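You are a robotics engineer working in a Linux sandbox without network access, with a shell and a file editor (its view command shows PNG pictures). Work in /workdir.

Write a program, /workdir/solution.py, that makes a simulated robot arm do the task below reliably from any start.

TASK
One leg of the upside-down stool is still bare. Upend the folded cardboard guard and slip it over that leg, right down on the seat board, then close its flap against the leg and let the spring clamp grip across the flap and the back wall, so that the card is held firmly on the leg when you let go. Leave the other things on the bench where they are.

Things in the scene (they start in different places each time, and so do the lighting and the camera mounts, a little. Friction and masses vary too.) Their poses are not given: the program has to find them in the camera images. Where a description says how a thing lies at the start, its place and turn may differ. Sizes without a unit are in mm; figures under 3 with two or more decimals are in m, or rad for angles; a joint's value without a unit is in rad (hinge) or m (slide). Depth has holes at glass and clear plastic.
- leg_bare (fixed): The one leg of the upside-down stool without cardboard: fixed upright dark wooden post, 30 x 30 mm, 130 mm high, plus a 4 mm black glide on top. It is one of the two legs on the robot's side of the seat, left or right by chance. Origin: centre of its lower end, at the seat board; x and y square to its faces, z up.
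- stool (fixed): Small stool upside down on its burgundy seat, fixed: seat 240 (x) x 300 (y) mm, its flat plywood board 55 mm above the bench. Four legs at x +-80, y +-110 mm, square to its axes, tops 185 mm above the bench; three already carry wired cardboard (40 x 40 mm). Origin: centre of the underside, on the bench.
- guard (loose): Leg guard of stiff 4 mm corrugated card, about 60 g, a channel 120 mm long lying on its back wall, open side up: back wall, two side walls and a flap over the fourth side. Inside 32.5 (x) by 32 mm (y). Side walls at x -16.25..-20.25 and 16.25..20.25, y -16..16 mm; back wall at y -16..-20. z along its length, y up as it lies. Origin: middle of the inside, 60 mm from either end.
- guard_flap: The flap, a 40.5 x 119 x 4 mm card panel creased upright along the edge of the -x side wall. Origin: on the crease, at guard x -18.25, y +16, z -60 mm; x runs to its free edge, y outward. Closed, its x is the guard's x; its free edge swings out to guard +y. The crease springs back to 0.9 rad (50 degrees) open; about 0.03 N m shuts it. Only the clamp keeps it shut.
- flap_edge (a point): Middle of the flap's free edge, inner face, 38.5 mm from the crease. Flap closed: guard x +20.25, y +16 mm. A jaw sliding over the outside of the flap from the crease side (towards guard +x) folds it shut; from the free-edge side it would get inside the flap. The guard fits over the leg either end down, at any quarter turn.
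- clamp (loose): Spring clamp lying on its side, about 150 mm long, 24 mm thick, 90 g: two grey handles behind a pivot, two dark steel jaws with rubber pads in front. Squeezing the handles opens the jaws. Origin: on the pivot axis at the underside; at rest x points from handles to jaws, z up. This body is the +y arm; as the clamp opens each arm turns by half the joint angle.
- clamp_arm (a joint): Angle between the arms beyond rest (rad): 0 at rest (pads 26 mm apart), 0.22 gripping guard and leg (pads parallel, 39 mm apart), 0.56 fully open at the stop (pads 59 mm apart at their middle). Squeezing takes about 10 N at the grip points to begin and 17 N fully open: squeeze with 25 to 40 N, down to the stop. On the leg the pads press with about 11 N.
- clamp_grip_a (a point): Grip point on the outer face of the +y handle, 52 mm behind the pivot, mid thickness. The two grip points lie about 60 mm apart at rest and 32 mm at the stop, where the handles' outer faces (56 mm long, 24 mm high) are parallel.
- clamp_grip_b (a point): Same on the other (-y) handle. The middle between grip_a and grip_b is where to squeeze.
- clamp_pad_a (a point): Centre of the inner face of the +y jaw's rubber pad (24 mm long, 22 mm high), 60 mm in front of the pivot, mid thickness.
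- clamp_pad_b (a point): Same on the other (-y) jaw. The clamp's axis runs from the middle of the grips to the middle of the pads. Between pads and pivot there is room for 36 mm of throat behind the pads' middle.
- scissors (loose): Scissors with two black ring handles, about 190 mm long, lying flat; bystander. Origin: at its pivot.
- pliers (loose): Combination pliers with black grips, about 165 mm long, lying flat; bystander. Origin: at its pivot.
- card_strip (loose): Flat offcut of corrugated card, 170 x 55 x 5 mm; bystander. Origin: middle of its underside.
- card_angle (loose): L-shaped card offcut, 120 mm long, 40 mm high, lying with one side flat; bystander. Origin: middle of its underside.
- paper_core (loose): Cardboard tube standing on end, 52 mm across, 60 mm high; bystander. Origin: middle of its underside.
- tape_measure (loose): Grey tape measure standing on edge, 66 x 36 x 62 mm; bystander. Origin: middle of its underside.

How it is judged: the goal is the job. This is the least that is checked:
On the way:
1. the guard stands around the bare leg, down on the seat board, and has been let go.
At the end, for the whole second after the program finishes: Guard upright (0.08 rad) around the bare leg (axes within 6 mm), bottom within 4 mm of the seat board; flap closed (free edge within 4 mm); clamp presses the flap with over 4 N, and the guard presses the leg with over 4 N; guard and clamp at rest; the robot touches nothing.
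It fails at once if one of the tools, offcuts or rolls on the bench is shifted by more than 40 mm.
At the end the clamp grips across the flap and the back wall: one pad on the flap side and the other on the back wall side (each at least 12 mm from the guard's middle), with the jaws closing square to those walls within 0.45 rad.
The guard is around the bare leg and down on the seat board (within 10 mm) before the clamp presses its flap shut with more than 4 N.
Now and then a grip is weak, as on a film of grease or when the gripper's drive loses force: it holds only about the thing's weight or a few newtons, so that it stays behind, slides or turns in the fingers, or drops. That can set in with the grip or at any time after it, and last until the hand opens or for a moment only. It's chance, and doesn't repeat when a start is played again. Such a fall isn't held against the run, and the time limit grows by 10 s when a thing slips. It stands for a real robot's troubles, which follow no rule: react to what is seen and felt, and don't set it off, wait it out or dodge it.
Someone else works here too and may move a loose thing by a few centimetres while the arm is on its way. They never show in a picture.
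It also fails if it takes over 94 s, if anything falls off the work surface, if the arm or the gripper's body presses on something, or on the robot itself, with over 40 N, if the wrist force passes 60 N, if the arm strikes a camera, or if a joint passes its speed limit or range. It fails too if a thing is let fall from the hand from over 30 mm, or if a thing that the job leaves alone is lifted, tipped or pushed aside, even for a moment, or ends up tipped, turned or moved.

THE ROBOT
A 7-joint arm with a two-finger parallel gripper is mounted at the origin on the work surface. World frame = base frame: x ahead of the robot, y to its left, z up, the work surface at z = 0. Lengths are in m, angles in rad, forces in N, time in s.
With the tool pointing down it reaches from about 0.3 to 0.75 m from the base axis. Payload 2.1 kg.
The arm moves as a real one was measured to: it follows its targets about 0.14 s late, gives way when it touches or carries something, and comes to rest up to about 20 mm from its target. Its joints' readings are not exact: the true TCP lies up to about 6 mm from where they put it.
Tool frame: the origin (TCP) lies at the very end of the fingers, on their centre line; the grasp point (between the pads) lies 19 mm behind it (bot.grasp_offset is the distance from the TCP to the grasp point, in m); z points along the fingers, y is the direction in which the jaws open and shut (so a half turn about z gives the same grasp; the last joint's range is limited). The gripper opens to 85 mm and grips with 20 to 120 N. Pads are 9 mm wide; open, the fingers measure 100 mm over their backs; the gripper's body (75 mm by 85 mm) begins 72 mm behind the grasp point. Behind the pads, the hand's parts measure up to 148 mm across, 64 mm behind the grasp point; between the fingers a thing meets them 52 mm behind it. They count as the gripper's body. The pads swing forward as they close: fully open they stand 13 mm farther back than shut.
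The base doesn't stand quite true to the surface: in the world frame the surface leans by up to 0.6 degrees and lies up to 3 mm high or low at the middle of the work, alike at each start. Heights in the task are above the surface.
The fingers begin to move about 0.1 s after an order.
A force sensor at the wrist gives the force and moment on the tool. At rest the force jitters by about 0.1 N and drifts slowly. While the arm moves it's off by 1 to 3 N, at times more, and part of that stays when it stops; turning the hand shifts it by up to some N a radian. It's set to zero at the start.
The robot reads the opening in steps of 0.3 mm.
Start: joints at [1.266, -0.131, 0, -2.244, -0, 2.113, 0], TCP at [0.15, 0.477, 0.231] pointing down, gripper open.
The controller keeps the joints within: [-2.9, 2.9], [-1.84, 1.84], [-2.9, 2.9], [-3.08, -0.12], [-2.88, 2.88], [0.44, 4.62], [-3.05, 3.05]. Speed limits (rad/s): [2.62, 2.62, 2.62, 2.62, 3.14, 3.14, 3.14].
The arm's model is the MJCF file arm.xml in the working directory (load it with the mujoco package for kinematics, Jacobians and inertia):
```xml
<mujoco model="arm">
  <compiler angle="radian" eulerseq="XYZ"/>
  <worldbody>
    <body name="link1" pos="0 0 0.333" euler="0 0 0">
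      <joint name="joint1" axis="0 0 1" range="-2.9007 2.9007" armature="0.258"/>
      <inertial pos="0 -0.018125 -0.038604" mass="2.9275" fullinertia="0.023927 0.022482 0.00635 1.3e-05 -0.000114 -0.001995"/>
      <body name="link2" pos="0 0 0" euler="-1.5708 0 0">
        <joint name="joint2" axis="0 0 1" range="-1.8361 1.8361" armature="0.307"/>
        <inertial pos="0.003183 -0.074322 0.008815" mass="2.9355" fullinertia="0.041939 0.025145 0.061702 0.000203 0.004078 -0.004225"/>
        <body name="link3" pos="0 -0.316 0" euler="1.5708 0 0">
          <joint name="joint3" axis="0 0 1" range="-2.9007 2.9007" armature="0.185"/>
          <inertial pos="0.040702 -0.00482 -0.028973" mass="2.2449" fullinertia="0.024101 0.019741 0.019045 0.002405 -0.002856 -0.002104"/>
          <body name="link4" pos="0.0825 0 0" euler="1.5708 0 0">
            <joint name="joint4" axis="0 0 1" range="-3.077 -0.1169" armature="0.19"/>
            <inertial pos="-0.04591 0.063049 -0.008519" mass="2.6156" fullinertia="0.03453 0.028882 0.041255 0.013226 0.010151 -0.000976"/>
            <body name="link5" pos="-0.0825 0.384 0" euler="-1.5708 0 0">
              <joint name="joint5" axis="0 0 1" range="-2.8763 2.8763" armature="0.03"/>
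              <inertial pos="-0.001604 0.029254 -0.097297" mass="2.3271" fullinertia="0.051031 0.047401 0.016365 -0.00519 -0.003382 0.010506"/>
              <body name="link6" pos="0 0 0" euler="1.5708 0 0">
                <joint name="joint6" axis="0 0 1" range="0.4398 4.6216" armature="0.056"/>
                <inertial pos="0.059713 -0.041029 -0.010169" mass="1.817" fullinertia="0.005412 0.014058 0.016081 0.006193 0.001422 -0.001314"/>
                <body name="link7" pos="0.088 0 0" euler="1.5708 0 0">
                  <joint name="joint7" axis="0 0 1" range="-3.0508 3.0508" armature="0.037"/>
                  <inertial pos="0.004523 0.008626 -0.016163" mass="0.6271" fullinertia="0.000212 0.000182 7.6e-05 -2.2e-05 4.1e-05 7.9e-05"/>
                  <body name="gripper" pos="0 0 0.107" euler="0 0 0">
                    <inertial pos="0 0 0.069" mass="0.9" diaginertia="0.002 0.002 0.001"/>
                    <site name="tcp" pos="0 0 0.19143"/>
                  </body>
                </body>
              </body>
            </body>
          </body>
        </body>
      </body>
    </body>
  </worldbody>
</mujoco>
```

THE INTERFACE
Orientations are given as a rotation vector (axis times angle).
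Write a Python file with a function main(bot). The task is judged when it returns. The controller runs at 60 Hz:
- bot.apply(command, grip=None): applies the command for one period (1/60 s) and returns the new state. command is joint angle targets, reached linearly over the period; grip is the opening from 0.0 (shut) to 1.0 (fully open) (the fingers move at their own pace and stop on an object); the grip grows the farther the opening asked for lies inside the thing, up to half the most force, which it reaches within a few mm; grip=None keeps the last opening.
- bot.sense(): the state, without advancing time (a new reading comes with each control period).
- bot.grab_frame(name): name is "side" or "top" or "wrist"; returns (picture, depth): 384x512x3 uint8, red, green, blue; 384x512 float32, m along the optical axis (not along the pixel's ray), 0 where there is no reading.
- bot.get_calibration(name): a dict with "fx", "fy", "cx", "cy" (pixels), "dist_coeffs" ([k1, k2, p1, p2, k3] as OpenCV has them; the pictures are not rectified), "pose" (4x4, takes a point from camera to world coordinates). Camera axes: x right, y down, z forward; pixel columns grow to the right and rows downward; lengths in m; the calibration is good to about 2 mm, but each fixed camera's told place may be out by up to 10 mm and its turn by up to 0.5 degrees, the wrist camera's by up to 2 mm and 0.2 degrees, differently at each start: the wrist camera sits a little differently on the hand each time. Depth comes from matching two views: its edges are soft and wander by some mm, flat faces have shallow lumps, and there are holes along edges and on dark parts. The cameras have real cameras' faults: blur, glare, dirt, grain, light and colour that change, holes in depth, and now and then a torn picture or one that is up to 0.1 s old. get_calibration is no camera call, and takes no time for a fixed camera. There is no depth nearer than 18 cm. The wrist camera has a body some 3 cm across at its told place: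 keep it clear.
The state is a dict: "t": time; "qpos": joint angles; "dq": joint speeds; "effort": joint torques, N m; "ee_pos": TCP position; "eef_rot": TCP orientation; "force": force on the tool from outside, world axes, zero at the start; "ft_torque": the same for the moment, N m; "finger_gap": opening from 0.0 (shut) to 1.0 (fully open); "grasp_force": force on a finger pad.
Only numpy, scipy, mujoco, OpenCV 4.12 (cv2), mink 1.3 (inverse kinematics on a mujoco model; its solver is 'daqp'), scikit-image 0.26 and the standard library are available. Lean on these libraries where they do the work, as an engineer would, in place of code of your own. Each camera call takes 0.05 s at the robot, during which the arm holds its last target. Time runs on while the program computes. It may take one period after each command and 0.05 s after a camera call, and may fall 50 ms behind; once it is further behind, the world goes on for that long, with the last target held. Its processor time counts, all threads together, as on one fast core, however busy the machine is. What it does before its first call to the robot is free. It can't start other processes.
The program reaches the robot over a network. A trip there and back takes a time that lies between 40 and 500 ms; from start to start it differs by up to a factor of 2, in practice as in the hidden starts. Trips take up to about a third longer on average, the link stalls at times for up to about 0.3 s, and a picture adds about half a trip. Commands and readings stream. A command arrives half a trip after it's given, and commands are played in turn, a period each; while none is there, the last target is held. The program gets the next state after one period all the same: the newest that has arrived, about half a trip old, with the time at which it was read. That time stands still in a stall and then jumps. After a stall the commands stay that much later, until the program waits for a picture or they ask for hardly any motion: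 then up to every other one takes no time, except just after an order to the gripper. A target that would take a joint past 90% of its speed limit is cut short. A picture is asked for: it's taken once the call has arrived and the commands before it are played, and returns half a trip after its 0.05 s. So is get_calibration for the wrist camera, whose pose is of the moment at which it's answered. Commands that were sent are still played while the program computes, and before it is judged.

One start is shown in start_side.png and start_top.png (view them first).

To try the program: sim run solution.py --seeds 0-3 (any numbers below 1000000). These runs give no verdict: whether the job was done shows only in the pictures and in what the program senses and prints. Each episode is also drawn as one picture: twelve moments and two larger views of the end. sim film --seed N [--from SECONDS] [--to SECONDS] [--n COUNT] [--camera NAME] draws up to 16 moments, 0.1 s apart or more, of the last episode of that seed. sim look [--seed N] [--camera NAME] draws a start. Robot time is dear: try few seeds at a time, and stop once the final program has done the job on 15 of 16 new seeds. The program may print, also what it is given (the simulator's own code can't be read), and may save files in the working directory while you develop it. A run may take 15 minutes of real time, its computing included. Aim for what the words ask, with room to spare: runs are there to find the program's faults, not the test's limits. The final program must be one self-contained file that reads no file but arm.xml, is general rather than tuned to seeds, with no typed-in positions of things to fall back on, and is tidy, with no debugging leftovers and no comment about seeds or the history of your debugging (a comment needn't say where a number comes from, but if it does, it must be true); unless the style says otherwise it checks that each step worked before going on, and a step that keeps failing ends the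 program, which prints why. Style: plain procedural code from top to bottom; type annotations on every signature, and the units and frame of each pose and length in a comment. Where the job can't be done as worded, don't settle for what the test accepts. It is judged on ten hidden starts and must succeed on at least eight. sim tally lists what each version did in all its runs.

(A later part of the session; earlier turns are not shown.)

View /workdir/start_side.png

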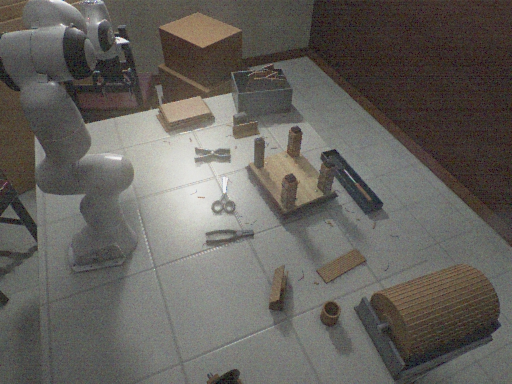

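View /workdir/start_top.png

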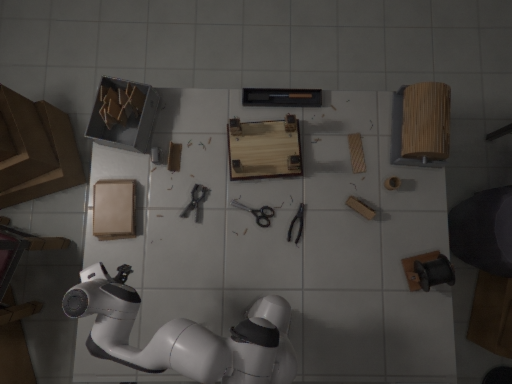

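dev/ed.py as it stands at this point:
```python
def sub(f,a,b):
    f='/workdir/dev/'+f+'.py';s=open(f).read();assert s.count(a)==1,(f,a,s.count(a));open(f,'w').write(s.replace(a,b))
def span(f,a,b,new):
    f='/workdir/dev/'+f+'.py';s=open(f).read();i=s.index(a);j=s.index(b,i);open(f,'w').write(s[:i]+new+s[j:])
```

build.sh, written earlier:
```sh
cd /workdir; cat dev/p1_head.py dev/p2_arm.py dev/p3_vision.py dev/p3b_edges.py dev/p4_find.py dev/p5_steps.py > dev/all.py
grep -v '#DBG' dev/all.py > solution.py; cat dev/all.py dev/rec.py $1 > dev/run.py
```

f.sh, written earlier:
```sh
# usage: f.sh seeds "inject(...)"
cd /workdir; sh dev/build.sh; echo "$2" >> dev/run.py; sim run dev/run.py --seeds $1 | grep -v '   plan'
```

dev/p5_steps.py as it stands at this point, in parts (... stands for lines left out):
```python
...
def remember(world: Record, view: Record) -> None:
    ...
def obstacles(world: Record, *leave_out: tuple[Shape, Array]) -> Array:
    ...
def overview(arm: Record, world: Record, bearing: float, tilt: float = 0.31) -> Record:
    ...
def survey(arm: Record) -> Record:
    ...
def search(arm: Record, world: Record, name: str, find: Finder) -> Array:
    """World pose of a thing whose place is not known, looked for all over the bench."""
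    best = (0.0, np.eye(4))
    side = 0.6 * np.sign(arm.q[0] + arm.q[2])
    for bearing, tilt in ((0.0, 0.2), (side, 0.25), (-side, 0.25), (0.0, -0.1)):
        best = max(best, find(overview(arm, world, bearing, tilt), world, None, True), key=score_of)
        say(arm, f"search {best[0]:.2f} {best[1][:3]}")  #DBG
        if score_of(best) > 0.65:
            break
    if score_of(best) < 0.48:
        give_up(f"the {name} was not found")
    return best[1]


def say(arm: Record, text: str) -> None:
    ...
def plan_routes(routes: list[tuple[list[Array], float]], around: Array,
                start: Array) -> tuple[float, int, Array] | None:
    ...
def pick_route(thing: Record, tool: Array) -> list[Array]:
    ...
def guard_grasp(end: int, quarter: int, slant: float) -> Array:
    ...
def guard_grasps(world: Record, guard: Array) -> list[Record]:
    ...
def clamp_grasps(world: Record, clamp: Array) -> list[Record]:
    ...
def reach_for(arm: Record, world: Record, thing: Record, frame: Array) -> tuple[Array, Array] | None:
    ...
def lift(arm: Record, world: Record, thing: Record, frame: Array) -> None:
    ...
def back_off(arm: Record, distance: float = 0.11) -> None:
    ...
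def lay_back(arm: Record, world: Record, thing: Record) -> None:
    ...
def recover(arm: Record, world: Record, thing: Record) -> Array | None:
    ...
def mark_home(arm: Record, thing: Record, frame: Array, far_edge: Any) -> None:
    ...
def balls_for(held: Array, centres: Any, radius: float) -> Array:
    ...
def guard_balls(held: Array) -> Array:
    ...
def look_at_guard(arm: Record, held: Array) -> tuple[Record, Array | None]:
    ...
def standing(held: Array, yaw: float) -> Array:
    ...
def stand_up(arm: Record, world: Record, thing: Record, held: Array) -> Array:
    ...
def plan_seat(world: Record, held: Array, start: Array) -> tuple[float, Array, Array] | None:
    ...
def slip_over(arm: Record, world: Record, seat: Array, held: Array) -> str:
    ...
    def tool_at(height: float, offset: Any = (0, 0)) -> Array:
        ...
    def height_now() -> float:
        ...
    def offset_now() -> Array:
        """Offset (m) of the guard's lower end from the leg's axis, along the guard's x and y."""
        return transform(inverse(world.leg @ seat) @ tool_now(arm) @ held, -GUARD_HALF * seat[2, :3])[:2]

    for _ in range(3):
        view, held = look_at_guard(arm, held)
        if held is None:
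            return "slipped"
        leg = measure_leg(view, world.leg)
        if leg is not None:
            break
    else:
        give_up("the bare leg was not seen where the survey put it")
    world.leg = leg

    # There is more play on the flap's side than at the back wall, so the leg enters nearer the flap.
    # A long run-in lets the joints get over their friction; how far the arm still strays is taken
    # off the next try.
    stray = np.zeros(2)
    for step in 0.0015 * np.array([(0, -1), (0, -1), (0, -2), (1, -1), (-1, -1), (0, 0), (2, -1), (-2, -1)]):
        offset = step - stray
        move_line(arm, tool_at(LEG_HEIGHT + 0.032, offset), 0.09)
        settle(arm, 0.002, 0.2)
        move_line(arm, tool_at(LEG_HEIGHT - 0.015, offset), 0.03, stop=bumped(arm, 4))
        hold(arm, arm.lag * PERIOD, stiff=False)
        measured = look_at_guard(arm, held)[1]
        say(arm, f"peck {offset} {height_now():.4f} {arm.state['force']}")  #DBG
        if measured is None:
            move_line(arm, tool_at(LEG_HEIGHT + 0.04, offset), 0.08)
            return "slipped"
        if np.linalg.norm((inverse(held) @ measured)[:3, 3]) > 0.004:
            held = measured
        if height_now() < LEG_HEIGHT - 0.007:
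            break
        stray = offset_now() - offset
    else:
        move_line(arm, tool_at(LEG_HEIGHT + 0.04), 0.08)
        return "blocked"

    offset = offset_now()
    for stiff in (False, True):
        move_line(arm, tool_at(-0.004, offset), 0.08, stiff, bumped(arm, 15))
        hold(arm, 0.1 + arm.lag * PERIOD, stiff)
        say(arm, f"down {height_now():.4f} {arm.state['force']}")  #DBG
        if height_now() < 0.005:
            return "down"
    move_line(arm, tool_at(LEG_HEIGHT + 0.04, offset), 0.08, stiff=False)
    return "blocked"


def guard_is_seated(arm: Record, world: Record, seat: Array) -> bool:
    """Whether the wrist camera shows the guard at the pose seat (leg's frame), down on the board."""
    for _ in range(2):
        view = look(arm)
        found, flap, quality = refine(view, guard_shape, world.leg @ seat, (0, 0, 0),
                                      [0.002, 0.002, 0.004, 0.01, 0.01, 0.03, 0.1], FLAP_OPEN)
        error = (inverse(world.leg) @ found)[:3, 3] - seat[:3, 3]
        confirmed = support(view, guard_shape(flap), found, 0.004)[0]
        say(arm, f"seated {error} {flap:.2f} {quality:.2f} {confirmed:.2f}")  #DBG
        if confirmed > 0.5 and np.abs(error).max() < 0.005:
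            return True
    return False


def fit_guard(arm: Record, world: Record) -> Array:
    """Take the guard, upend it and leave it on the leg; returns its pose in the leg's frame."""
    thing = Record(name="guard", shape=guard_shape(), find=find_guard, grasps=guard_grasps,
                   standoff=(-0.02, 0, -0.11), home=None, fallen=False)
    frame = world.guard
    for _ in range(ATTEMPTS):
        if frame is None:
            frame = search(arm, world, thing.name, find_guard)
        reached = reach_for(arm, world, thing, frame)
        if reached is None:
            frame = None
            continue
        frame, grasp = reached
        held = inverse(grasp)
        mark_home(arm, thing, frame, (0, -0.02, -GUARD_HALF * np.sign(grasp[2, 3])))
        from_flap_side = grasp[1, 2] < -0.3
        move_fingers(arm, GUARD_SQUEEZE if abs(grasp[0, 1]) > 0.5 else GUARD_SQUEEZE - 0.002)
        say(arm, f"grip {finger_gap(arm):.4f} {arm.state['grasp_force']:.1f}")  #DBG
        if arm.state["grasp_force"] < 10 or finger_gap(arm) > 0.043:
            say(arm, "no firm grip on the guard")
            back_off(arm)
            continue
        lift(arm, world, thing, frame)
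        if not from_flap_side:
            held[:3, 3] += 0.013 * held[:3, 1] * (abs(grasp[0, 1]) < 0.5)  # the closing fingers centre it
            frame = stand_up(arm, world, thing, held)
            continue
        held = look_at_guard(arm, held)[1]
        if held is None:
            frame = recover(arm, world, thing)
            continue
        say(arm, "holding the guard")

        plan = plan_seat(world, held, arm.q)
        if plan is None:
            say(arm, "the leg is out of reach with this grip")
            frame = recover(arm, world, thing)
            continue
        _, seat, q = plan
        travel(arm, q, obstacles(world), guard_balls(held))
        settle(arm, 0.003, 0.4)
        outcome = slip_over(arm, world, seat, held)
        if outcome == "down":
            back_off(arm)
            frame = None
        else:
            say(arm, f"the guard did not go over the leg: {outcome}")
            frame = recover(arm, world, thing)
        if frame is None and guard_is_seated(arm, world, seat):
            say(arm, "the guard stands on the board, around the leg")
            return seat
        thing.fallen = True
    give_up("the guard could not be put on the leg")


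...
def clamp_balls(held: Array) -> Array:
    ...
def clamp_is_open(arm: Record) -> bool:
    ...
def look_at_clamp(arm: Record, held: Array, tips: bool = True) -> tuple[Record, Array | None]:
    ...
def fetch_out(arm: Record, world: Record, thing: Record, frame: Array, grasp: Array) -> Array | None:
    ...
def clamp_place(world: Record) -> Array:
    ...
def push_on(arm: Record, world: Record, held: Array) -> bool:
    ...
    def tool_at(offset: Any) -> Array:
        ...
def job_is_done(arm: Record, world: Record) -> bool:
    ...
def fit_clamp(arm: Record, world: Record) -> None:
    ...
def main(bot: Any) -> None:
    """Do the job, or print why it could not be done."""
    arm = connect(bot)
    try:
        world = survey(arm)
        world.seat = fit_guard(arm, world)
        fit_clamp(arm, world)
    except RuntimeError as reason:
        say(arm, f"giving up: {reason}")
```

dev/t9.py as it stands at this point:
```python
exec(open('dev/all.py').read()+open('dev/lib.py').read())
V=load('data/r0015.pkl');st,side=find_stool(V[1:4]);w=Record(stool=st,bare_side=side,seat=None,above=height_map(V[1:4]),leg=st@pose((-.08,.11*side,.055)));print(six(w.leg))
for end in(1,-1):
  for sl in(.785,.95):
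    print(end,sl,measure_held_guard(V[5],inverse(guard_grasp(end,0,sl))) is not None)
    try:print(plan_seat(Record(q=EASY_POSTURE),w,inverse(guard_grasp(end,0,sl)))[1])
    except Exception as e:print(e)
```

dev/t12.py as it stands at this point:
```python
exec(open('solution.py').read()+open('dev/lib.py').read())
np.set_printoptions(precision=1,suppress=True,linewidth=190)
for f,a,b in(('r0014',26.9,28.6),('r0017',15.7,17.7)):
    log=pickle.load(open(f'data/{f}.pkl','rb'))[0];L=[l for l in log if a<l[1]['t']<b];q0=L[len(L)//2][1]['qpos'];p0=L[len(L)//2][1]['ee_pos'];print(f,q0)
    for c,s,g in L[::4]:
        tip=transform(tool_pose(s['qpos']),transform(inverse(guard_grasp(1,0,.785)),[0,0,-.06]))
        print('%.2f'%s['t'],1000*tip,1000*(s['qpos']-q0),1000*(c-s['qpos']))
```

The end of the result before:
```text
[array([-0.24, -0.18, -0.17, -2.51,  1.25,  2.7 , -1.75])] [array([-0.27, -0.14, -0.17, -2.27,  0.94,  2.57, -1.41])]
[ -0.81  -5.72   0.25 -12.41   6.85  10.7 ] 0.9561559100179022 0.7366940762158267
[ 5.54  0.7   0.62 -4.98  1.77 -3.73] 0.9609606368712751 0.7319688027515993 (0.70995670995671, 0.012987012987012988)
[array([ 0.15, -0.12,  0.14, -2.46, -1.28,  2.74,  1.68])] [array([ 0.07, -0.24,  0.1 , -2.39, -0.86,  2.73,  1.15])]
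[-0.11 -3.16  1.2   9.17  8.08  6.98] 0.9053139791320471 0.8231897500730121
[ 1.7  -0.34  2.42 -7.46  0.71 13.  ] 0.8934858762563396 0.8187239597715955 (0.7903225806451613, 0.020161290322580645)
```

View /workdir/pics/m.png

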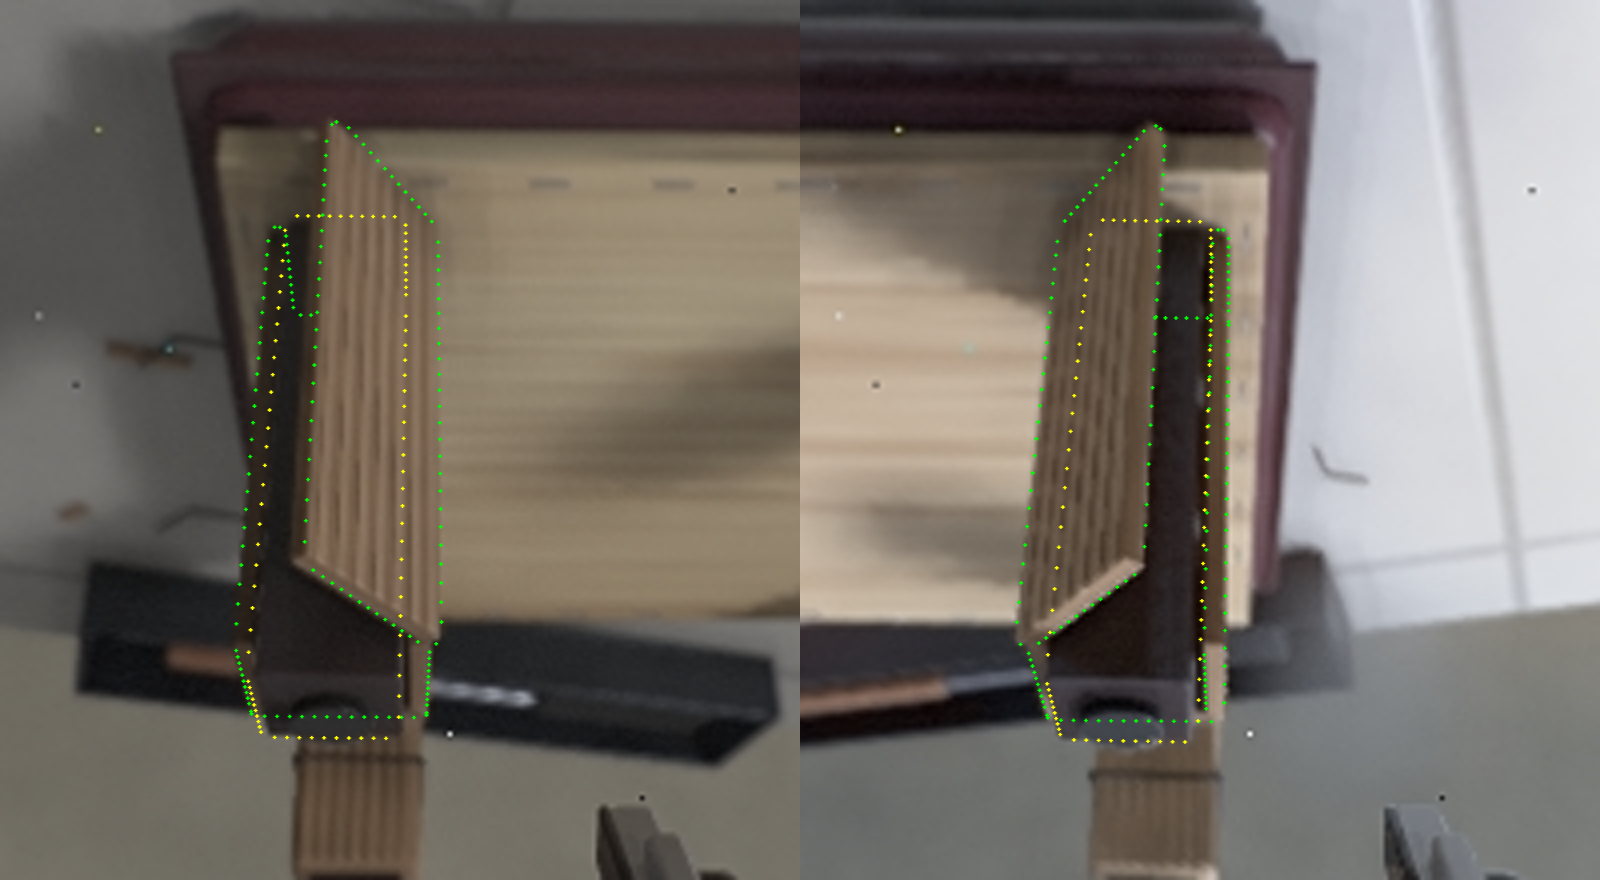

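```bash
cd /workdir/dev; python - <<'E'
from ed import *
span('p5_steps','    offset = offset_now()\n','    move_line(arm, tool_at(LEG_HEIGHT + 0.04, offset), 0.08, stiff=False)','''    offset = (offset_now()[0], 0.0008)  # the back wall is brought up to the leg on the way down
    for stiff, enough in ((False, 0.005), (True, 0.010)):
        move_line(arm, tool_at(-0.004, offset), 0.07, stiff, bumped(arm, 15))
        hold(arm, 0.1 + arm.lag * PERIOD, stiff)
        say(arm, f"down {height_now():.4f} {offset_now()} {arm.state['force']}")  #DBG
        if height_now() < enough:
            return "down"
''')
span('p5_steps','def guard_is_seated','def fit_guard','''def is_seated(world: Record, guard: Array) -> bool:
    """Whether the guard at this world pose stands around the leg, down on the board.

    It has some play towards its back wall while the flap is open.
    """
    local = inverse(world.leg) @ guard
    return (np.linalg.norm(local[:2, 3]) < 0.015 and abs(local[2, 3] - GUARD_HALF) < 0.007
            and abs(local[2, 2]) > 0.98)


def see_seated(arm: Record, world: Record, seat: Array) -> bool:
    """Whether the wrist camera shows the guard on the leg, about the pose seat in the leg's frame."""
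    for back in (0.001, 0.005):  # m towards the back wall
        view = look(arm)
        guard, flap, quality = refine(view, guard_shape, world.leg @ seat @ pose((0, -back, 0)), (0, 0, 0),
                                      [0.002, 0.004, 0.004, 0.01, 0.01, 0.03, 0.1], FLAP_OPEN)
        confirmed = support(view, guard_shape(flap), guard, 0.004)[0]
        say(arm, f"seated {six(inverse(world.leg @ seat) @ guard)} {flap:.2f} {quality:.2f} {confirmed:.2f}")  #DBG
        if confirmed > 0.45 and is_seated(world, guard):
            return True
    return False


''')
span('p5_steps','        if outcome == "down":','    give_up("the guard could not','''        if outcome != "down":
            say(arm, f"the guard did not go over the leg: {outcome}")
            frame = recover(arm, world, thing)
            if frame is not None:
                continue
        # Let go or lost, the guard may be on the leg now.
        move_fingers(arm, JAW_SPAN)
        move_line(arm, world.leg @ seat @ inverse(held) @ pose(-0.11 * UP), 0.15)
        settle(arm, 0.003, 0.3)
        if see_seated(arm, world, seat):
            return seat
        frame, thing.fallen = None, True
''')
sub('p5_steps','''            frame = search(arm, world, thing.name, find_guard)
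''','''            frame = search(arm, world, thing.name, find_guard)
            if seat is not None and is_seated(world, frame):
                return seat
''')
sub('p5_steps','    frame = world.guard\n','    frame, seat = world.guard, None\n')
sub('p5_steps','''        world.seat = fit_guard(arm, world)
''','''        world.seat = fit_guard(arm, world)
        say(arm, "the guard stands on the board, around the leg")
''')
E
cd ..; sed -i 's/search {best\[0\]:.2f} {best\[1\]\[:3\]}/search {best[0]:.2f} {six(best[1])}/' dev/p5_steps.py; sh dev/f.sh 22 "fail_once('job_is_done',1,lambda r:False)" | grep -v '   held\|arch';  sh dev/f.sh 24-25 "inject('slip_over',1,3.3,.8,.0414)" | grep -v '   held\|   clamp \[\|arch'
```

```text
seed 22: ran (62.57 s, 3.97 s of it while the program computed)
  peaks (forces smoothed over 0.04 s; joint_speed as a share of its limit): {'wrist_N': 5.19, 'joint_speed': 0.69}
  printed:
    stool widths [0.0363 0.0267] -1
    guard 0.83 [ 0.4846 -0.3931  0.0203]
    clamp 0.86 [ 0.4614  0.3675 -0.0004]
      8.4 s  seen 0.97 [-3.9  0.7 -1.9  0.   2.9  0. ]
     10.9 s  grip 0.0390 30.3
     12.3 s  holding the guard
       leg [-2.  -2.   2.6  1.3 -0.7  0.1] 0.76 0.91
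     18.7 s  peck [ 0.     -0.0015] 0.1146 [ 0.1176  0.2896 -0.5598]
     20.9 s  down 0.0008 [ 0.001  -0.0029] [-0.4966  0.6513  1.2301]
     22.9 s  seated [-0.7 -3.2  0.1 -9.1  6.  -3.1] 0.96 0.78 0.79
     22.9 s  the guard stands on the board, around the leg
     24.9 s  seen 0.96 [ 1.2 -3.4 -1.6  0.   0.  -3.8]
     28.9 s  grip 0.0303 31.3
       clamp [ -0.8  -1.3   0.4  -0.6 -31.7 -17.6] 0.62
       clamp [  0.7  -0.   -0.    1.3 -14.7  -1.7] 0.62
       covered [ 2.5  0.4  1.4 -1.1 -0.1  0.1] [0.88 0.74 0.87]
     36.6 s  pushed True [ 0.  -0.1  0.8  0.7  0.7 -1.9] [-0.165   0.0114 -0.996 ]
       clamp [-0.6  0.3 -0.8  0.6 29.8  3.6] 0.59
     39.8 s  final rim 0.1196 flap 0.0167 | 0.84 [ -4.6  -1.4  -2.3 -10.5  53.4  -8.3]
    FORCED job_is_done
     39.8 s  the clamp does not hold the flap shut
     44.8 s  seen 0.85 [  1.1  -0.7   2.8  15.1 -12.3 -18.6]
     49.2 s  grip 0.0303 32.7
       clamp [ -1.7  -0.5   2.7   0.  -39.6  -3.2] 0.64
       clamp [ 0.1  0.1  0.9  2.7  1.9 -1.1] 0.62
       covered [ 0.8  1.1 -0.   0.4  0.3  0.2] [0.73 0.6  0.71]
     57.8 s  pushed True [ 0.3 -0.3  1.1  1.   0.8 -1.6] [-0.5973 -0.1344 -1.0034]
       clamp [ 0.9 -0.1  1.3  6.9  0.  -3.6] 0.56
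     60.9 s  final rim 0.1197 flap 0.0169 | 0.84 [ -4.5  -2.5  -2.9 -12.8  45.2 -41.8]
     60.9 s  the clamp holds the flap shut on the leg
    saved data/r0032.pkl
seed 22 drawn, picture: /workdir/pics/film_36_22.png
1 run
seed 24: ran (45.21 s, 3.43 s of it while the program computed)
  peaks (forces smoothed over 0.04 s; joint_speed as a share of its limit): {'wrist_N': 5.66, 'joint_speed': 0.6}; upsets: ['guard was moved 35 mm at 7.6 s']
  printed:
    stool widths [0.0384 0.0276] -1
    guard 0.87 [0.4637 0.3481 0.0157]
    clamp 0.92 [ 0.432  -0.3409 -0.004 ]
      8.9 s  seen 0.94 [-23.5   1.9  26.3   0.    4.1   0. ]
     10.0 s  seen 0.93 [-0.1 -0.   0.   0.  -2.   0. ]
     12.6 s  grip 0.0393 32.7
     14.1 s  holding the guard
    INJECT slip_over {'t0': 20.133300000000002, 'dur': 0.8, 'gap': 0.0414}
       leg [-4.2 -2.6 -0.8 -1.3 -0.7  0.1] 0.63 0.94
     21.6 s  peck [ 0.     -0.0015] 0.1141 [ 0.7559  0.2379 -0.3624]
     22.6 s  the guard did not go over the leg: slipped
     22.6 s  the guard is not in the hand
     24.9 s  seated [ 0.5 -5.8  2.5  6.8  4.5 39.2] 0.89 0.84 0.70
     24.9 s  the guard stands on the board, around the leg
     27.1 s  seen 0.97 [  1.5   5.2   3.7   0.    0.  -19.4]
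     31.4 s  grip 0.0303 33.5
       covered [5.5 1.2 2.7 0.6 0.1 0.1] [1.04 0.54 0.84]
     40.1 s  pushed True [ 0.6  0.8 -0.5  0.8  0.5 -0.6] [ 0.5173  0.4118 -1.0544]
     43.4 s  final rim 0.1198 flap 0.0182 | 0.76 [ -4.4   1.   -1.8   5.9  31.7 -33.4]
     43.4 s  the clamp holds the flap shut on the leg
    saved data/r0033.pkl
seed 25: ran (45.45 s, 3.08 s of it while the program computed)
  peaks (forces smoothed over 0.04 s; joint_speed as a share of its limit): {'wrist_N': 5.21, 'joint_speed': 0.6}
  printed:
    stool widths [0.0369 0.0284] -1
    guard 0.8 [ 0.4549 -0.3618  0.0237]
    clamp 0.83 [0.4936 0.3838 0.0022]
      8.4 s  seen 0.97 [ 0.5 -0.9 -2.1  0.   1.   0. ]
     10.9 s  grip 0.0390 29.1
     12.3 s  holding the guard
    INJECT slip_over {'t0': 18.6667, 'dur': 0.8, 'gap': 0.0414}
       leg [ 4.3  1.7 -2.2 -0.3 -0.2  0. ] 0.75 0.86
     20.5 s  peck [ 0.     -0.0015] 0.1154 [-0.0303  0.1302  0.3042]
     21.5 s  the guard did not go over the leg: slipped
     21.5 s  the guard is not in the hand
     23.9 s  seated [ -1.7   1.3  -0.2  -0.7  -2.3 -24.1] 0.92 0.83 0.82
     23.9 s  the guard stands on the board, around the leg
     26.4 s  seen 0.96 [ 1.2  1.4 -1.9  0.   0.  -5.9]
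     30.8 s  grip 0.0300 29.4
       covered [-3.5  6.7 -1.5 -0.1 -0.   0.1] [0.89 0.7  0.89]
     40.5 s  pushed True [-2.7  0.5 -0.2 -7.5  3.4  4.1] [ 0.1951 -0.6161 -0.7241]
     43.9 s  final rim 0.1193 flap 0.0179 | 0.84 [-3.5  0.9 -2.7 -2.5 31.2  0.7]
     43.9 s  the clamp holds the flap shut on the leg
    saved data/r0034.pkl
seed 24 drawn, picture: /workdir/pics/film_38_24.png
seed 25 drawn, picture: /workdir/pics/film_38_25.png
2 run
```

```bash
cd /workdir/dev; python - <<'E'
from ed import *
sub('p5_steps','for stiff, enough in ((False, 0.005), (True, 0.010)):','for stiff, enough in ((True, 0.005), (False, 0.010)):  # if it jams, the arm gives way sideways')
sub('p5_steps','tool_at(-0.004, offset), 0.07','tool_at(-0.002, offset), 0.07')
sub('p5_steps','(offset_now()[0], 0.0008)','(offset_now()[0], 0.0003)')
E
cd ..; sh dev/build.sh; cat > dev/t18.py <<'E'
exec(open('solution.py').read()+open('dev/lib.py').read())
for f in('r0000','r0001'):
    V=load(f'data/{f}.pkl')
    for v in V[-2:]:
        P=transform(inverse(V[-1].tool),v.points);k=(abs(P[:,0])<.02)&(abs(P[:,1])<.04)&(abs(P[:,2]-.12)<.02);print(f,v.t,k.sum(),1000*np.median(P[k],0))
E
OMP_NUM_THREADS=1 python dev/t18.py; sed -n '/^# -* the bench/,$p' solution.py; awk 'length>110' solution.py | wc -l; grep -c lambda solution.py; wc -l solution.py
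```

```text
r0000 41.2583 610 [ -0.55  18.14 113.92]
r0000 43.375 577 [ -0.25  17.57 113.35]
r0001 47.4583 627 [  0.26 -13.46 114.19]
r0001 49.6167 595 [  0.8   19.66 113.91]
# ---------------------------------------------------------------- the bench

def remember(world: Record, view: Record) -> None:
    """Bring the height map up to date with a view taken with an empty hand."""
    seen = cv2.morphologyEx(height_map([view]), cv2.MORPH_CLOSE, np.ones((3, 3), np.uint8))
    world.above = np.where(seen > -0.5, seen, world.above)


def obstacles(world: Record, *leave_out: tuple[Shape, Array]) -> Array:
    """Tops (world, m) of what stands on the bench, without the given shapes at their world poses."""
    coarse = np.zeros(MAP_SIZE)
    coarse[1::3, 1::3] = cv2.dilate(world.above, np.ones((3, 3), np.uint8))[1::3, 1::3]
    tops = map_tops(coarse, 0.008)
    for shape, frame in leave_out:
        tops = tops[~inside(shape, frame, tops, 0.018)]
    return tops


def overview(arm: Record, world: Record, bearing: float, tilt: float = 0.31) -> Record:
    """A view from high up at a bearing (rad) about the base, the tool tilted outward by tilt (rad)."""
    goal = pose(rotvec=bearing * UP) @ pose((0.45, 0, 0.34), (0, -tilt, 0)) @ pose(rotvec=(np.pi, 0, 0))
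    rest = EASY_POSTURE + bearing * np.eye(7)[0]
    travel(arm, solve_ik(goal, rest, rest, 0.2)[0], obstacles(world))
    settle(arm, 0.004, 0.3)
    view = look(arm)
    remember(world, view)
    return view


def survey(arm: Record) -> Record:
    """Look the bench over: its height map, the stool, its bare leg, the guard and the clamp (world poses)."""
    calibration = arm.bot.get_calibration("top")
    top = make_view(*arm.bot.grab_frame("top"), calibration, calibration["pose"])
    top.points = top.points[top.points[:, 0] > 0.28]  # the robot itself starts nearer than this
    above = height_map([top])
    world = Record(above=np.where(above > 0.03, above, 0.0), seat=None, seat_costs={})
    views = [overview(arm, world, bearing) for bearing in (0.6, 0.0, -0.6)]
    world.stool, world.bare_side = find_stool(views)
    world.leg = world.stool @ pose((-0.08, 0.11 * world.bare_side, BOARD_HEIGHT))
    for name, find in (("guard", find_guard), ("clamp", find_clamp)):
        score, frame = max((find(view, world, None, False) for view in views), key=score_of)
        setattr(world, name, frame if score > 0.5 else None)
    return world


def search(arm: Record, world: Record, name: str, find: Finder) -> Array:
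    """World pose of a thing whose place is not known, looked for all over the bench."""
    best = (0.0, np.eye(4))
    side = 0.6 * np.sign(arm.q[0] + arm.q[2])
    for bearing, tilt in ((0.0, 0.2), (side, 0.25), (-side, 0.25), (0.0, -0.1)):
        best = max(best, find(overview(arm, world, bearing, tilt), world, None, True), key=score_of)
        if score_of(best) > 0.65:
            break
    if score_of(best) < 0.48:
        give_up(f"the {name} was not found")
    return best[1]


def say(arm: Record, text: str) -> None:
    """Print what is going on, with the time (s)."""
    print(f"{arm.state['t']:5.1f} s  {text}")


# ---------------------------------------------------------------- picking up and laying back

def plan_routes(routes: list[tuple[list[Array], float]], around: Array,
                start: Array) -> tuple[float, int, Array] | None:
    """Choose among routes, each world TCP poses to be joined by straight lines and a cost of its own.

    A route must be in reach and clear of the obstacles around (see clearance); the arm is at the
    joint angles start (rad). Returns the cost, the route's index and the joint angles it begins at.
    """
    plans = []
    for index, (route, cost) in enumerate(routes):
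        if plans and min(plan[0] for plan in plans) < cost + 0.3:
            continue
        for q in postures_for(route[-1]):
            back = line_waypoints(q, route[-2::-1], 0.12)
            line = None if back is None else line_waypoints(back[-1], route[1:], 0.12)
            if line is None:
                continue
            room = min(clearance(waypoint, around) for waypoint in line)
            if room > -0.005:
                cramped = 60 * max(0.0, 0.015 - room) + 3 * (room < 0.003)
                plans.append((cost + max(map(strain, line)) + cramped
                              + 0.08 * np.abs(line[0] - start).max(), index, line[0]))
    return min(plans, key=lambda plan: plan[0], default=None)


def pick_route(thing: Record, tool: Array) -> list[Array]:
    """World TCP poses from a look at a thing to its grasp at the world pose tool, and up."""
    return [tool @ pose(thing.standoff), tool, raised(tool, LIFT)]


def guard_grasp(end: int, quarter: int, slant: float) -> Array:
    """Pose of the TCP in the guard's frame (m) for a grasp near its +z (end 1) or -z (end -1) end.

    The tool leans by slant (rad) from the guard's length, the camera on the side of the other end.
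    quarter counts quarter turns around the guard from the flap's side.
    """
    along = np.array([0, -np.sin(slant), -np.cos(slant)])
    grasp = pose_from_axes(GUARD_GRIP + GRASP_DEPTH * along, np.cross([1, 0, 0], along) * -1, along)
    around_flap = pose((0, 0.013 * (quarter % 2), 0))
    return around_flap @ pose(rotvec=(0, np.pi * (end < 0), 0)) @ pose(rotvec=quarter * np.pi / 2 * UP) @ grasp


def guard_grasps(world: Record, guard: Array) -> list[Record]:
    """Grasps from above on the guard at this world pose, the cheapest first.

    Each has the TCP's pose in the thing's frame (tool), the fingers' opening beforehand (m), and a
    cost, which here includes that of putting the guard on the leg afterwards.
    """
    grasps = []
    for quarter, (slant, cost), end in product(range(4), SLANTS.items(), (1, -1)):
        grasp = guard_grasp(end, quarter, slant)
        tool = guard @ grasp
        if tool[2, 2] < -0.45 and abs(tool[2, 1]) < 0.6:
            if (end, slant) not in world.seat_costs:
                plan = plan_seat(world, inverse(guard_grasp(end, 0, slant)), EASY_POSTURE)
                world.seat_costs[end, slant] = plan[0] if plan else np.inf
            grasps.append(Record(tool=grasp, opening=JAW_SPAN,
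                                 cost=cost + world.seat_costs[end, slant] + 4 * (quarter > 0)))
    return sorted((grasp for grasp in grasps if np.isfinite(grasp.cost)), key=lambda grasp: grasp.cost)


def clamp_grasps(world: Record, clamp: Array) -> list[Record]:
    """Grasps (see guard_grasps) on the clamp, the camera over its jaws.

    The first squeezes both handles; the others pinch one, to get the clamp out of a tight spot.
    """
    down = pose_from_axes(np.zeros(3), np.array([-1.0, 0, 0]), -UP)
    return [Record(tool=pose((-0.052, 0, 0)) @ down, opening=JAW_SPAN, cost=0.0)] + [
        Record(tool=pose((-0.058, 0.0285 * side, 0.004), -0.28 * side * UP) @ down, opening=0.04, cost=2.5)
        for side in (1, -1)]


def reach_for(arm: Record, world: Record, thing: Record, frame: Array) -> tuple[Array, Array] | None:
    """Bring the open fingers around a thing last seen at the world pose frame, looking again on the way.

    Returns its world pose and the grasp (TCP in its frame), or None if it is not there.
    """
    blocked = []  # world TCP poses that the hand did not get to
    for _ in range(ATTEMPTS):
        grasps = [grasp for grasp in thing.grasps(world, frame)
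                  if not any(is_near(frame @ grasp.tool, tool) for tool in blocked)]
        plan = plan_routes([(pick_route(thing, frame @ grasp.tool), grasp.cost) for grasp in grasps],
                           obstacles(world, (thing.shape, frame)), arm.q)
        if plan is None:
            break
        grasp, opening = grasps[plan[1]].tool, grasps[plan[1]].opening
        travel(arm, plan[2], obstacles(world))
        settle(arm, 0.003, 0.4)
        view = look(arm)
        score, seen = thing.find(view, world, frame[:3, 3], thing.fallen)
        if score < 0.45:
            view = look(arm)
            score, seen = thing.find(view, world, frame[:3, 3], True)
        remember(world, view)
        if score < 0.35:
            return None
        planned, frame = frame @ grasp, seen
        if not is_near(planned, frame @ grasp):
            continue
        start, arm.grip = tool_pose(arm.q), opening / JAW_SPAN
        if move_line(arm, frame @ grasp, 0.06 if thing.fallen else 0.1, stop=bumped(arm, 6)):
            settle(arm, 0.0015, 0.5)
            return frame, grasp
        say(arm, f"bumped into something on the way to the {thing.name}")
        move_line(arm, start, 0.12)
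        move_fingers(arm, JAW_SPAN)
        if thing.fallen:
            blocked.append(frame @ grasp)
        thing.fallen = True
        view = look(arm)
        remember(world, view)
        frame = max(thing.find(view, world, frame[:3, 3], True), (0.45, frame), key=score_of)[1]
    give_up(f"the {thing.name} lies where the hand cannot take it")


def lift(arm: Record, world: Record, thing: Record, frame: Array) -> None:
    """Raise the hand, and strike the thing that lay at the world pose frame off the height map."""
    tops = map_tops(world.above, 0.002)
    mine = inside(thing.shape, frame, tops, 0.015) & ~inside(stool_shape(0), world.stool, tops, 0.005)
    world.above[tuple(map_cells(tops[mine])[0].T)] = 0.0
    move_line(arm, raised(tool_pose(arm.q), LIFT), 0.16)
    settle(arm, 0.004, 0.2)


def back_off(arm: Record, distance: float = 0.11) -> None:
    """Open the fingers and draw the hand back along them by distance (m)."""
    move_fingers(arm, JAW_SPAN)
    move_line(arm, tool_pose(arm.q) @ pose(-distance * UP), 0.16)
    settle(arm, 0.004, 0.2)


def lay_back(arm: Record, world: Record, thing: Record) -> None:
    """Lay a thing that has shifted in the fingers down where it was first taken, and let go.

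    The hand comes down in an arc about the thing's far edge, so the bench turns it back if it hangs.
    """
    rest = tool_pose(thing.home_posture)
    spoke = transform(rest, -0.012 * UP) - thing.home_edge
    axis = np.cross(spoke, UP) / np.linalg.norm(spoke[:2])
    arc = [thing.home_posture]
    for angle in np.linspace(0, np.arctan2(np.linalg.norm(spoke[:2]), spoke[2]), 9)[1:]:
        goal = pose(transform(pose(rotvec=angle * axis), spoke) - spoke) @ rest
        arc.append(solve_ik(goal, arc[-1], arc[-1], 0.06)[0])
    above = raised(tool_pose(arc[-1]), 0.05)
    hanging = np.array([[*(rest[2, :3] * -depth), 0.03] for depth in (0.03, 0.09)])
    travel(arm, solve_ik(above, arc[-1], arc[-1], 0.06)[0], obstacles(world), hanging)
    move_line(arm, tool_pose(arc[-1]), 0.1, stop=bumped(arm, 15))
    follow(arm, np.array([arm.q] + arc[-2::-1]), 1.8, stop=bumped(arm, 25))
    move_fingers(arm, 0.065, 0.07)
    back_off(arm)


def recover(arm: Record, world: Record, thing: Record) -> Array | None:
    """Free the hand after a bad grip; returns the thing's world pose if that is known."""
    thing.fallen = True
    if hand_is_empty(arm):
        say(arm, f"the {thing.name} is not in the hand")
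        move_fingers(arm, JAW_SPAN)
        return None
    say(arm, f"the {thing.name} has shifted in the fingers; laying it back")
    lay_back(arm, world, thing)
    return thing.home


def mark_home(arm: Record, thing: Record, frame: Array, far_edge: Any) -> None:
    """Note where a thing was first taken: its world pose, the posture, and its far edge (its frame, m)."""
    if thing.home is None:
        thing.home, thing.home_posture, thing.home_edge = frame, arm.q, transform(frame, far_edge)


def balls_for(held: Array, centres: Any, radius: float) -> Array:
    """Balls (see clearance) of a radius (m) at centres (m) in the frame of a thing held at this tool-frame pose."""
    return np.column_stack([transform(held, centres), np.full(len(centres), radius)])


# ---------------------------------------------------------------- the guard

def guard_balls(held: Array) -> Array:
    """Balls (see clearance) around the guard at this pose in the tool frame."""
    return balls_for(held, [[0, 0.01, z] for z in (-0.035, 0, 0.035)], 0.04)


def look_at_guard(arm: Record, held: Array) -> tuple[Record, Array | None]:
    """A view, and the guard's pose in the tool frame refined from held; None unless it is held near there."""
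    for _ in range(2):
        view = look(arm)
        measured = None if hand_is_empty(arm) else measure_held_guard(view, held)
        if measured is not None:
            break
    return view, measured


def standing(held: Array, yaw: float) -> Array:
    """Pose of the guard upright over an origin, held end up, its x axis at yaw (rad) about z."""
    flip = np.pi * (inverse(held)[2, 3] < 0)
    return pose(GUARD_HALF * UP, yaw * UP) @ pose(rotvec=(flip, 0, 0))


def stand_up(arm: Record, world: Record, thing: Record, held: Array) -> Array:
    """Stand the guard, held by the wrong walls, on end so that it can be taken from its flap's side.

    held is its pose in the tool frame; returns its world pose.
    """
    spot = pose([*thing.home[:2, 3], thing.home[2, 3] - 0.02])
    around, options = obstacles(world), []
    for yaw in np.arange(8) * np.pi / 4:
        guard = spot @ standing(held, yaw)
        tool, regrasp = guard @ inverse(held), guard @ guard_grasp(int(np.sign(guard[2, 2])), 0, 0.785)
        put = plan_routes([([raised(tool, 0.04), tool, tool @ pose(-0.11 * UP)], 0.0)], around, arm.q)
        take = put and plan_routes([(pick_route(thing, regrasp), 0.0)], around, put[2])
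        if take:
            options.append((put[0] + take[0], guard, put[2]))
    if not options:
        give_up("there is no room to stand the guard up")
    _, guard, q = min(options, key=lambda option: option[0])
    travel(arm, q, around, guard_balls(held))
    settle(arm, 0.003, 0.4)
    move_line(arm, raised(guard @ inverse(held), -0.012), 0.035, stop=bumped(arm, 3))
    move_fingers(arm, 0.06, 0.06)
    back_off(arm)
    return guard


def plan_seat(world: Record, held: Array, start: Array) -> tuple[float, Array, Array] | None:
    """Choose how the guard, at the pose held in the tool frame, is to sit on the leg.

    The clamp needs room on the crease's side: best towards the robot, else outward, else inward.
    Returns the cost from the joint angles start (rad), the guard's pose in the leg's frame, and the
    joint angles from which to view guard and leg.
    """
    outward = -world.bare_side * np.pi / 2
    seats, routes = [], []
    for yaw, cost in ((0.0, 0.0), (outward, 0.5), (-outward, 2.0)):
        seats.append(standing(held, yaw))
        tool = world.leg @ seats[-1] @ inverse(held)
        aside = raised(tool, 0.17) @ pose([0, 0.045, 0] + 0.03 * held[:3, 1])  # the camera sees past the guard
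        routes.append(([aside, raised(tool, 0.16), tool, tool @ pose(-0.11 * UP)], cost))
    plan = plan_routes(routes, obstacles(world, (leg_shape(), world.leg)), start)
    return plan and (plan[0], seats[plan[1]], plan[2])


def slip_over(arm: Record, world: Record, seat: Array, held: Array) -> str:
    """From the viewing posture, bring the guard down over the leg to the pose seat (leg's frame).

    held is its pose in the tool frame. Returns "down", "slipped" or "blocked"; unless it is "down"
    the guard is left clear above the leg.
    """
    def tool_at(height: float, offset: Any = (0, 0)) -> Array:
        """World TCP pose with the guard's lower end at height (m) over the board, offset in its x, y (m)."""
        return world.leg @ pose(height * UP) @ seat @ pose((offset[0], offset[1], 0)) @ inverse(held)

    def height_now() -> float:
        """Height (m) of the guard's lower end over the board."""
        return (inverse(world.leg) @ tool_now(arm) @ held)[2, 3] - GUARD_HALF

    def offset_now() -> Array:
        """Offset (m) of the guard's lower end from the leg's axis, along the guard's x and y."""
        return transform(inverse(world.leg @ seat) @ tool_now(arm) @ held, -GUARD_HALF * seat[2, :3])[:2]

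    for _ in range(3):
        view, held = look_at_guard(arm, held)
        if held is None:
            return "slipped"
        leg = measure_leg(view, world.leg)
        if leg is not None:
            break
    else:
        give_up("the bare leg was not seen where the survey put it")
    world.leg = leg

    # There is more play on the flap's side than at the back wall, so the leg enters nearer the flap.
    # A long run-in lets the joints get over their friction; how far the arm still strays is taken
    # off the next try.
    stray = np.zeros(2)
    for step in 0.0015 * np.array([(0, -1), (0, -1), (0, -2), (1, -1), (-1, -1), (0, 0), (2, -1), (-2, -1)]):
        offset = step - stray
        move_line(arm, tool_at(LEG_HEIGHT + 0.032, offset), 0.09)
        settle(arm, 0.002, 0.2)
        move_line(arm, tool_at(LEG_HEIGHT - 0.015, offset), 0.03, stop=bumped(arm, 4))
        hold(arm, arm.lag * PERIOD, stiff=False)
        measured = look_at_guard(arm, held)[1]
        if measured is None:
            move_line(arm, tool_at(LEG_HEIGHT + 0.04, offset), 0.08)
            return "slipped"
        if np.linalg.norm((inverse(held) @ measured)[:3, 3]) > 0.004:
            held = measured
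        if height_now() < LEG_HEIGHT - 0.007:
            break
        stray = offset_now() - offset
    else:
        move_line(arm, tool_at(LEG_HEIGHT + 0.04), 0.08)
        return "blocked"

    offset = (offset_now()[0], 0.0003)  # the back wall is brought up to the leg on the way down
    for stiff, enough in ((True, 0.005), (False, 0.010)):  # if it jams, the arm gives way sideways
        move_line(arm, tool_at(-0.002, offset), 0.07, stiff, bumped(arm, 15))
        hold(arm, 0.1 + arm.lag * PERIOD, stiff)
        if height_now() < enough:
            return "down"
    move_line(arm, tool_at(LEG_HEIGHT + 0.04, offset), 0.08, stiff=False)
    return "blocked"


def is_seated(world: Record, guard: Array) -> bool:
    """Whether the guard at this world pose stands around the leg, down on the board.

    It has some play towards its back wall while the flap is open.
    """
    local = inverse(world.leg) @ guard
    return (np.linalg.norm(local[:2, 3]) < 0.015 and abs(local[2, 3] - GUARD_HALF) < 0.007
            and abs(local[2, 2]) > 0.98)


def see_seated(arm: Record, world: Record, seat: Array) -> bool:
    """Whether the wrist camera shows the guard on the leg, about the pose seat in the leg's frame."""
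    for back in (0.001, 0.005):  # m towards the back wall
        view = look(arm)
        guard, flap, quality = refine(view, guard_shape, world.leg @ seat @ pose((0, -back, 0)), (0, 0, 0),
                                      [0.002, 0.004, 0.004, 0.01, 0.01, 0.03, 0.1], FLAP_OPEN)
        confirmed = support(view, guard_shape(flap), guard, 0.004)[0]
        if confirmed > 0.45 and is_seated(world, guard):
            return True
    return False


def fit_guard(arm: Record, world: Record) -> Array:
    """Take the guard, upend it and leave it on the leg; returns its pose in the leg's frame."""
    thing = Record(name="guard", shape=guard_shape(), find=find_guard, grasps=guard_grasps,
                   standoff=(-0.02, 0, -0.11), home=None, fallen=False)
    frame, seat = world.guard, None
    for _ in range(ATTEMPTS):
        if frame is None:
            frame = search(arm, world, thing.name, find_guard)
            if seat is not None and is_seated(world, frame):
                return seat
        reached = reach_for(arm, world, thing, frame)
        if reached is None:
            frame = None
            continue
        frame, grasp = reached
        held = inverse(grasp)
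        mark_home(arm, thing, frame, (0, -0.02, -GUARD_HALF * np.sign(grasp[2, 3])))
        from_flap_side = grasp[1, 2] < -0.3
        move_fingers(arm, GUARD_SQUEEZE if abs(grasp[0, 1]) > 0.5 else GUARD_SQUEEZE - 0.002)
        if arm.state["grasp_force"] < 10 or finger_gap(arm) > 0.043:
            say(arm, "no firm grip on the guard")
            back_off(arm)
            continue
        lift(arm, world, thing, frame)
        if not from_flap_side:
            held[:3, 3] += 0.013 * held[:3, 1] * (abs(grasp[0, 1]) < 0.5)  # the closing fingers centre it
            frame = stand_up(arm, world, thing, held)
            continue
        held = look_at_guard(arm, held)[1]
        if held is None:
            frame = recover(arm, world, thing)
            continue
        say(arm, "holding the guard")

        plan = plan_seat(world, held, arm.q)
        if plan is None:
            say(arm, "the leg is out of reach with this grip")
            frame = recover(arm, world, thing)
            continue
        _, seat, q = plan
        travel(arm, q, obstacles(world), guard_balls(held))
        settle(arm, 0.003, 0.4)
        outcome = slip_over(arm, world, seat, held)
        if outcome != "down":
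            say(arm, f"the guard did not go over the leg: {outcome}")
            frame = recover(arm, world, thing)
            if frame is not None:
                continue
        # Let go or lost, the guard may be on the leg now.
        move_fingers(arm, JAW_SPAN)
        move_line(arm, world.leg @ seat @ inverse(held) @ pose(-0.11 * UP), 0.15)
        settle(arm, 0.003, 0.3)
        if see_seated(arm, world, seat):
            return seat
        frame, thing.fallen = None, True
    give_up("the guard could not be put on the leg")


# ---------------------------------------------------------------- the clamp

def clamp_balls(held: Array) -> Array:
    """Balls (see clearance) around the clamp at this pose in the tool frame."""
    return balls_for(held, [[x, 0, 0.012] for x in (-0.05, 0, 0.05)], 0.03)


def clamp_is_open(arm: Record) -> bool:
    """Whether the fingers hold the clamp's handles squeezed to their stop."""
    return arm.state["grasp_force"] > 10 and finger_gap(arm) < 0.034


def look_at_clamp(arm: Record, held: Array, tips: bool = True) -> tuple[Record, Array | None]:
    """A view, and the clamp's pose in the tool frame refined from held; None unless it is held open there."""
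    for _ in range(2):
        view = look(arm)
        measured = measure_held_clamp(view, held, tips) if clamp_is_open(arm) else None
        if measured is not None:
            break
    return view, measured


def fetch_out(arm: Record, world: Record, thing: Record, frame: Array, grasp: Array) -> Array | None:
    """Carry the clamp by one handle from the world pose frame to where it first lay.

    grasp is the TCP's pose in its frame. Returns its new world pose, or None if it was lost.
    """
    say(arm, "the clamp lies in a tight spot; moving it")
    move_fingers(arm, 0.005)
    lift(arm, world, thing, frame)
    tool = thing.home @ grasp
    plan = plan_routes([([raised(tool, 0.05), tool, raised(tool, LIFT)], 0.0)], obstacles(world), arm.q)
    if plan is None:
        give_up("there is no room to put the clamp down")
    travel(arm, plan[2], obstacles(world), clamp_balls(inverse(grasp)))
    lost = hand_is_empty(arm)
    move_line(arm, raised(tool, -0.002), 0.03, stop=bumped(arm, 4))
    move_fingers(arm, 0.04)
    move_line(arm, raised(tool, LIFT), 0.16)
    move_fingers(arm, JAW_SPAN)
    return None if lost else thing.home


def clamp_place(world: Record) -> Array:
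    """World pose of the open clamp astride the guard, its handles on the crease's side."""
    yaw = np.arctan2(world.seat[1, 0], world.seat[0, 0])
    return world.leg @ pose(rotvec=yaw * UP) @ pose((-CLAMP_REACH, 0, CLAMP_LEVEL))


def push_on(arm: Record, world: Record, held: Array) -> bool:
    """Slide the open clamp, at the pose held in the tool frame, over flap and back wall from the crease.

    False if it is blocked or has shifted in the fingers; the hand has then drawn back from the guard.
    """
    def tool_at(offset: Any) -> Array:
        """World TCP pose with the clamp offset from its place (m, in its own frame)."""
        return clamp_place(world) @ pose(offset) @ inverse(held)

    before, high = np.array([-0.048, 0, 0]), 0.11 * UP  # m, clamp frame
    aside = np.array([0.03, 0.095, 0]) + high  # the camera sees past the jaws
    route = [tool_at(offset) for offset in (aside, before + high, before, (0, 0, 0), 0.13 * UP)]
    plan = plan_routes([(route, 0.0)], obstacles(world, (leg_shape(), world.leg)), arm.q)
    if plan is None:
        give_up("the leg cannot be reached with the clamp")
    travel(arm, plan[2], obstacles(world), clamp_balls(held))
    settle(arm, 0.003, 0.4)
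    view, held = look_at_clamp(arm, held)
    if held is None:
        return False
    found, flap, quality = refine(view, lambda flap: covered_shape(world.seat, flap), world.leg,
                                  LEG_HEIGHT * UP, [0.005, 0.005, 0.003, 0.001, 0.001, 0.0005, 0.05], FLAP_OPEN)
    confirmed = support(view, covered_shape(world.seat, flap), found, 0.004)[0]
    if confirmed > 0.3:
        world.leg = found

    move_line(arm, tool_at(before + high), 0.16)
    clear = move_line(arm, tool_at(before), 0.13, stop=bumped(arm, 6))
    if clear:
        settle(arm, 0.0015, 0.4)
        clear = move_line(arm, tool_at((0, 0, 0)), 0.05, stop=bumped(arm, 10))
        settle(arm, 0.0015, 0.4)
        measured = look_at_clamp(arm, held, tips=False)[1]
        if clear and measured is not None and abs((inverse(held) @ measured)[0, 3]) < 0.006:
            return True
        move_line(arm, tool_at(before), 0.08)
    move_line(arm, tool_at(before + 1.2 * high), 0.14)
    return False


def job_is_done(arm: Record, world: Record) -> bool:
    """Whether the wrist camera, above the leg, shows the guard still down and its flap shut.

    Only the clamp can keep the flap shut.
    """
    for _ in range(2):
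        view = look(arm)
        leg = refine(view, lambda _: covered_shape(world.seat, 0.0), world.leg, LEG_HEIGHT * UP,
                     [0.003, 0.003, 0.003, 0.001, 0.001, 0.01, 1])[0]
        points = transform(inverse(leg), view.points)  # m, leg's frame
        radius = np.abs(points[:, :2]).max(1)
        upper = (radius < 0.06) & (points[:, 2] > 0.1)
        rim = points[upper & (radius > 0.017) & (radius < 0.02), 2]
        card = transform(inverse(world.seat), points[upper])  # m, guard's frame
        flap = card[card[:, 0] > 0, 1]
        if min(len(rim), len(flap)) < 30:
            continue
        if abs(np.median(rim) - 2 * GUARD_HALF) < 0.004 and np.percentile(flap, 96) < 0.0235:
            return True
    return False


def fit_clamp(arm: Record, world: Record) -> None:
    """Take the clamp and leave it gripping the guard."""
    thing = Record(name="clamp", shape=clamp_shape(), find=find_clamp, grasps=clamp_grasps,
                   standoff=(0, 0, -0.13), home=None, fallen=False)
    frame = world.clamp
    for _ in range(ATTEMPTS):
        if frame is None:
            frame = search(arm, world, thing.name, find_clamp)
        reached = reach_for(arm, world, thing, frame)
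        if reached is None:
            frame = None
            continue
        frame, grasp = reached
        mark_home(arm, thing, frame, (0.072, 0, 0))
        if abs(grasp[1, 3]) > 0.01:
            frame = fetch_out(arm, world, thing, frame, grasp)
            continue
        # The squeeze is finished off the bench, where the opening jaws cannot push anything aside.
        move_fingers(arm, 0.066)
        move_fingers(arm, 0.048, 0.06)
        on_guard = np.linalg.norm(transform(inverse(world.leg) @ frame, (0.06, 0, 0))[:2]) < 0.035
        if not on_guard:
            move_line(arm, raised(tool_pose(arm.q), 0.02), 0.06)
        move_fingers(arm, CLAMP_SQUEEZE, 0.06)
        if not clamp_is_open(arm):
            say(arm, "no firm grip on the clamp")
            move_line(arm, frame @ grasp, 0.03, stop=bumped(arm, 4))
            move_fingers(arm, 0.066, 0.06)
            back_off(arm, 0.13)
            thing.fallen = True
            continue
        if on_guard:
            move_line(arm, pose(-0.05 * frame[:3, 0]) @ tool_pose(arm.q), 0.06)
        lift(arm, world, thing, frame)
        # As the handles close, the pivot moves ahead and the finger pads carry the clamp forward.
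        held = look_at_clamp(arm, inverse(pose((-0.007, 0, 0.003)) @ grasp))[1]
        if held is None or not push_on(arm, world, held):
            frame = recover(arm, world, thing)
            continue
        move_fingers(arm, 0.056, 0.04)
        back_off(arm, 0.13)
        if job_is_done(arm, world):
            say(arm, "the clamp holds the flap shut on the leg")
            return
        say(arm, "the clamp does not hold the flap shut")
        frame, thing.fallen = None, True
    give_up("the clamp could not be put on the guard")


def main(bot: Any) -> None:
    """Do the job, or print why it could not be done."""
    arm = connect(bot)
    try:
        world = survey(arm)
        world.seat = fit_guard(arm, world)
        say(arm, "the guard stands on the board, around the leg")
        fit_clamp(arm, world)
    except RuntimeError as reason:
        say(arm, f"giving up: {reason}")
7
9
1484 solution.py
```

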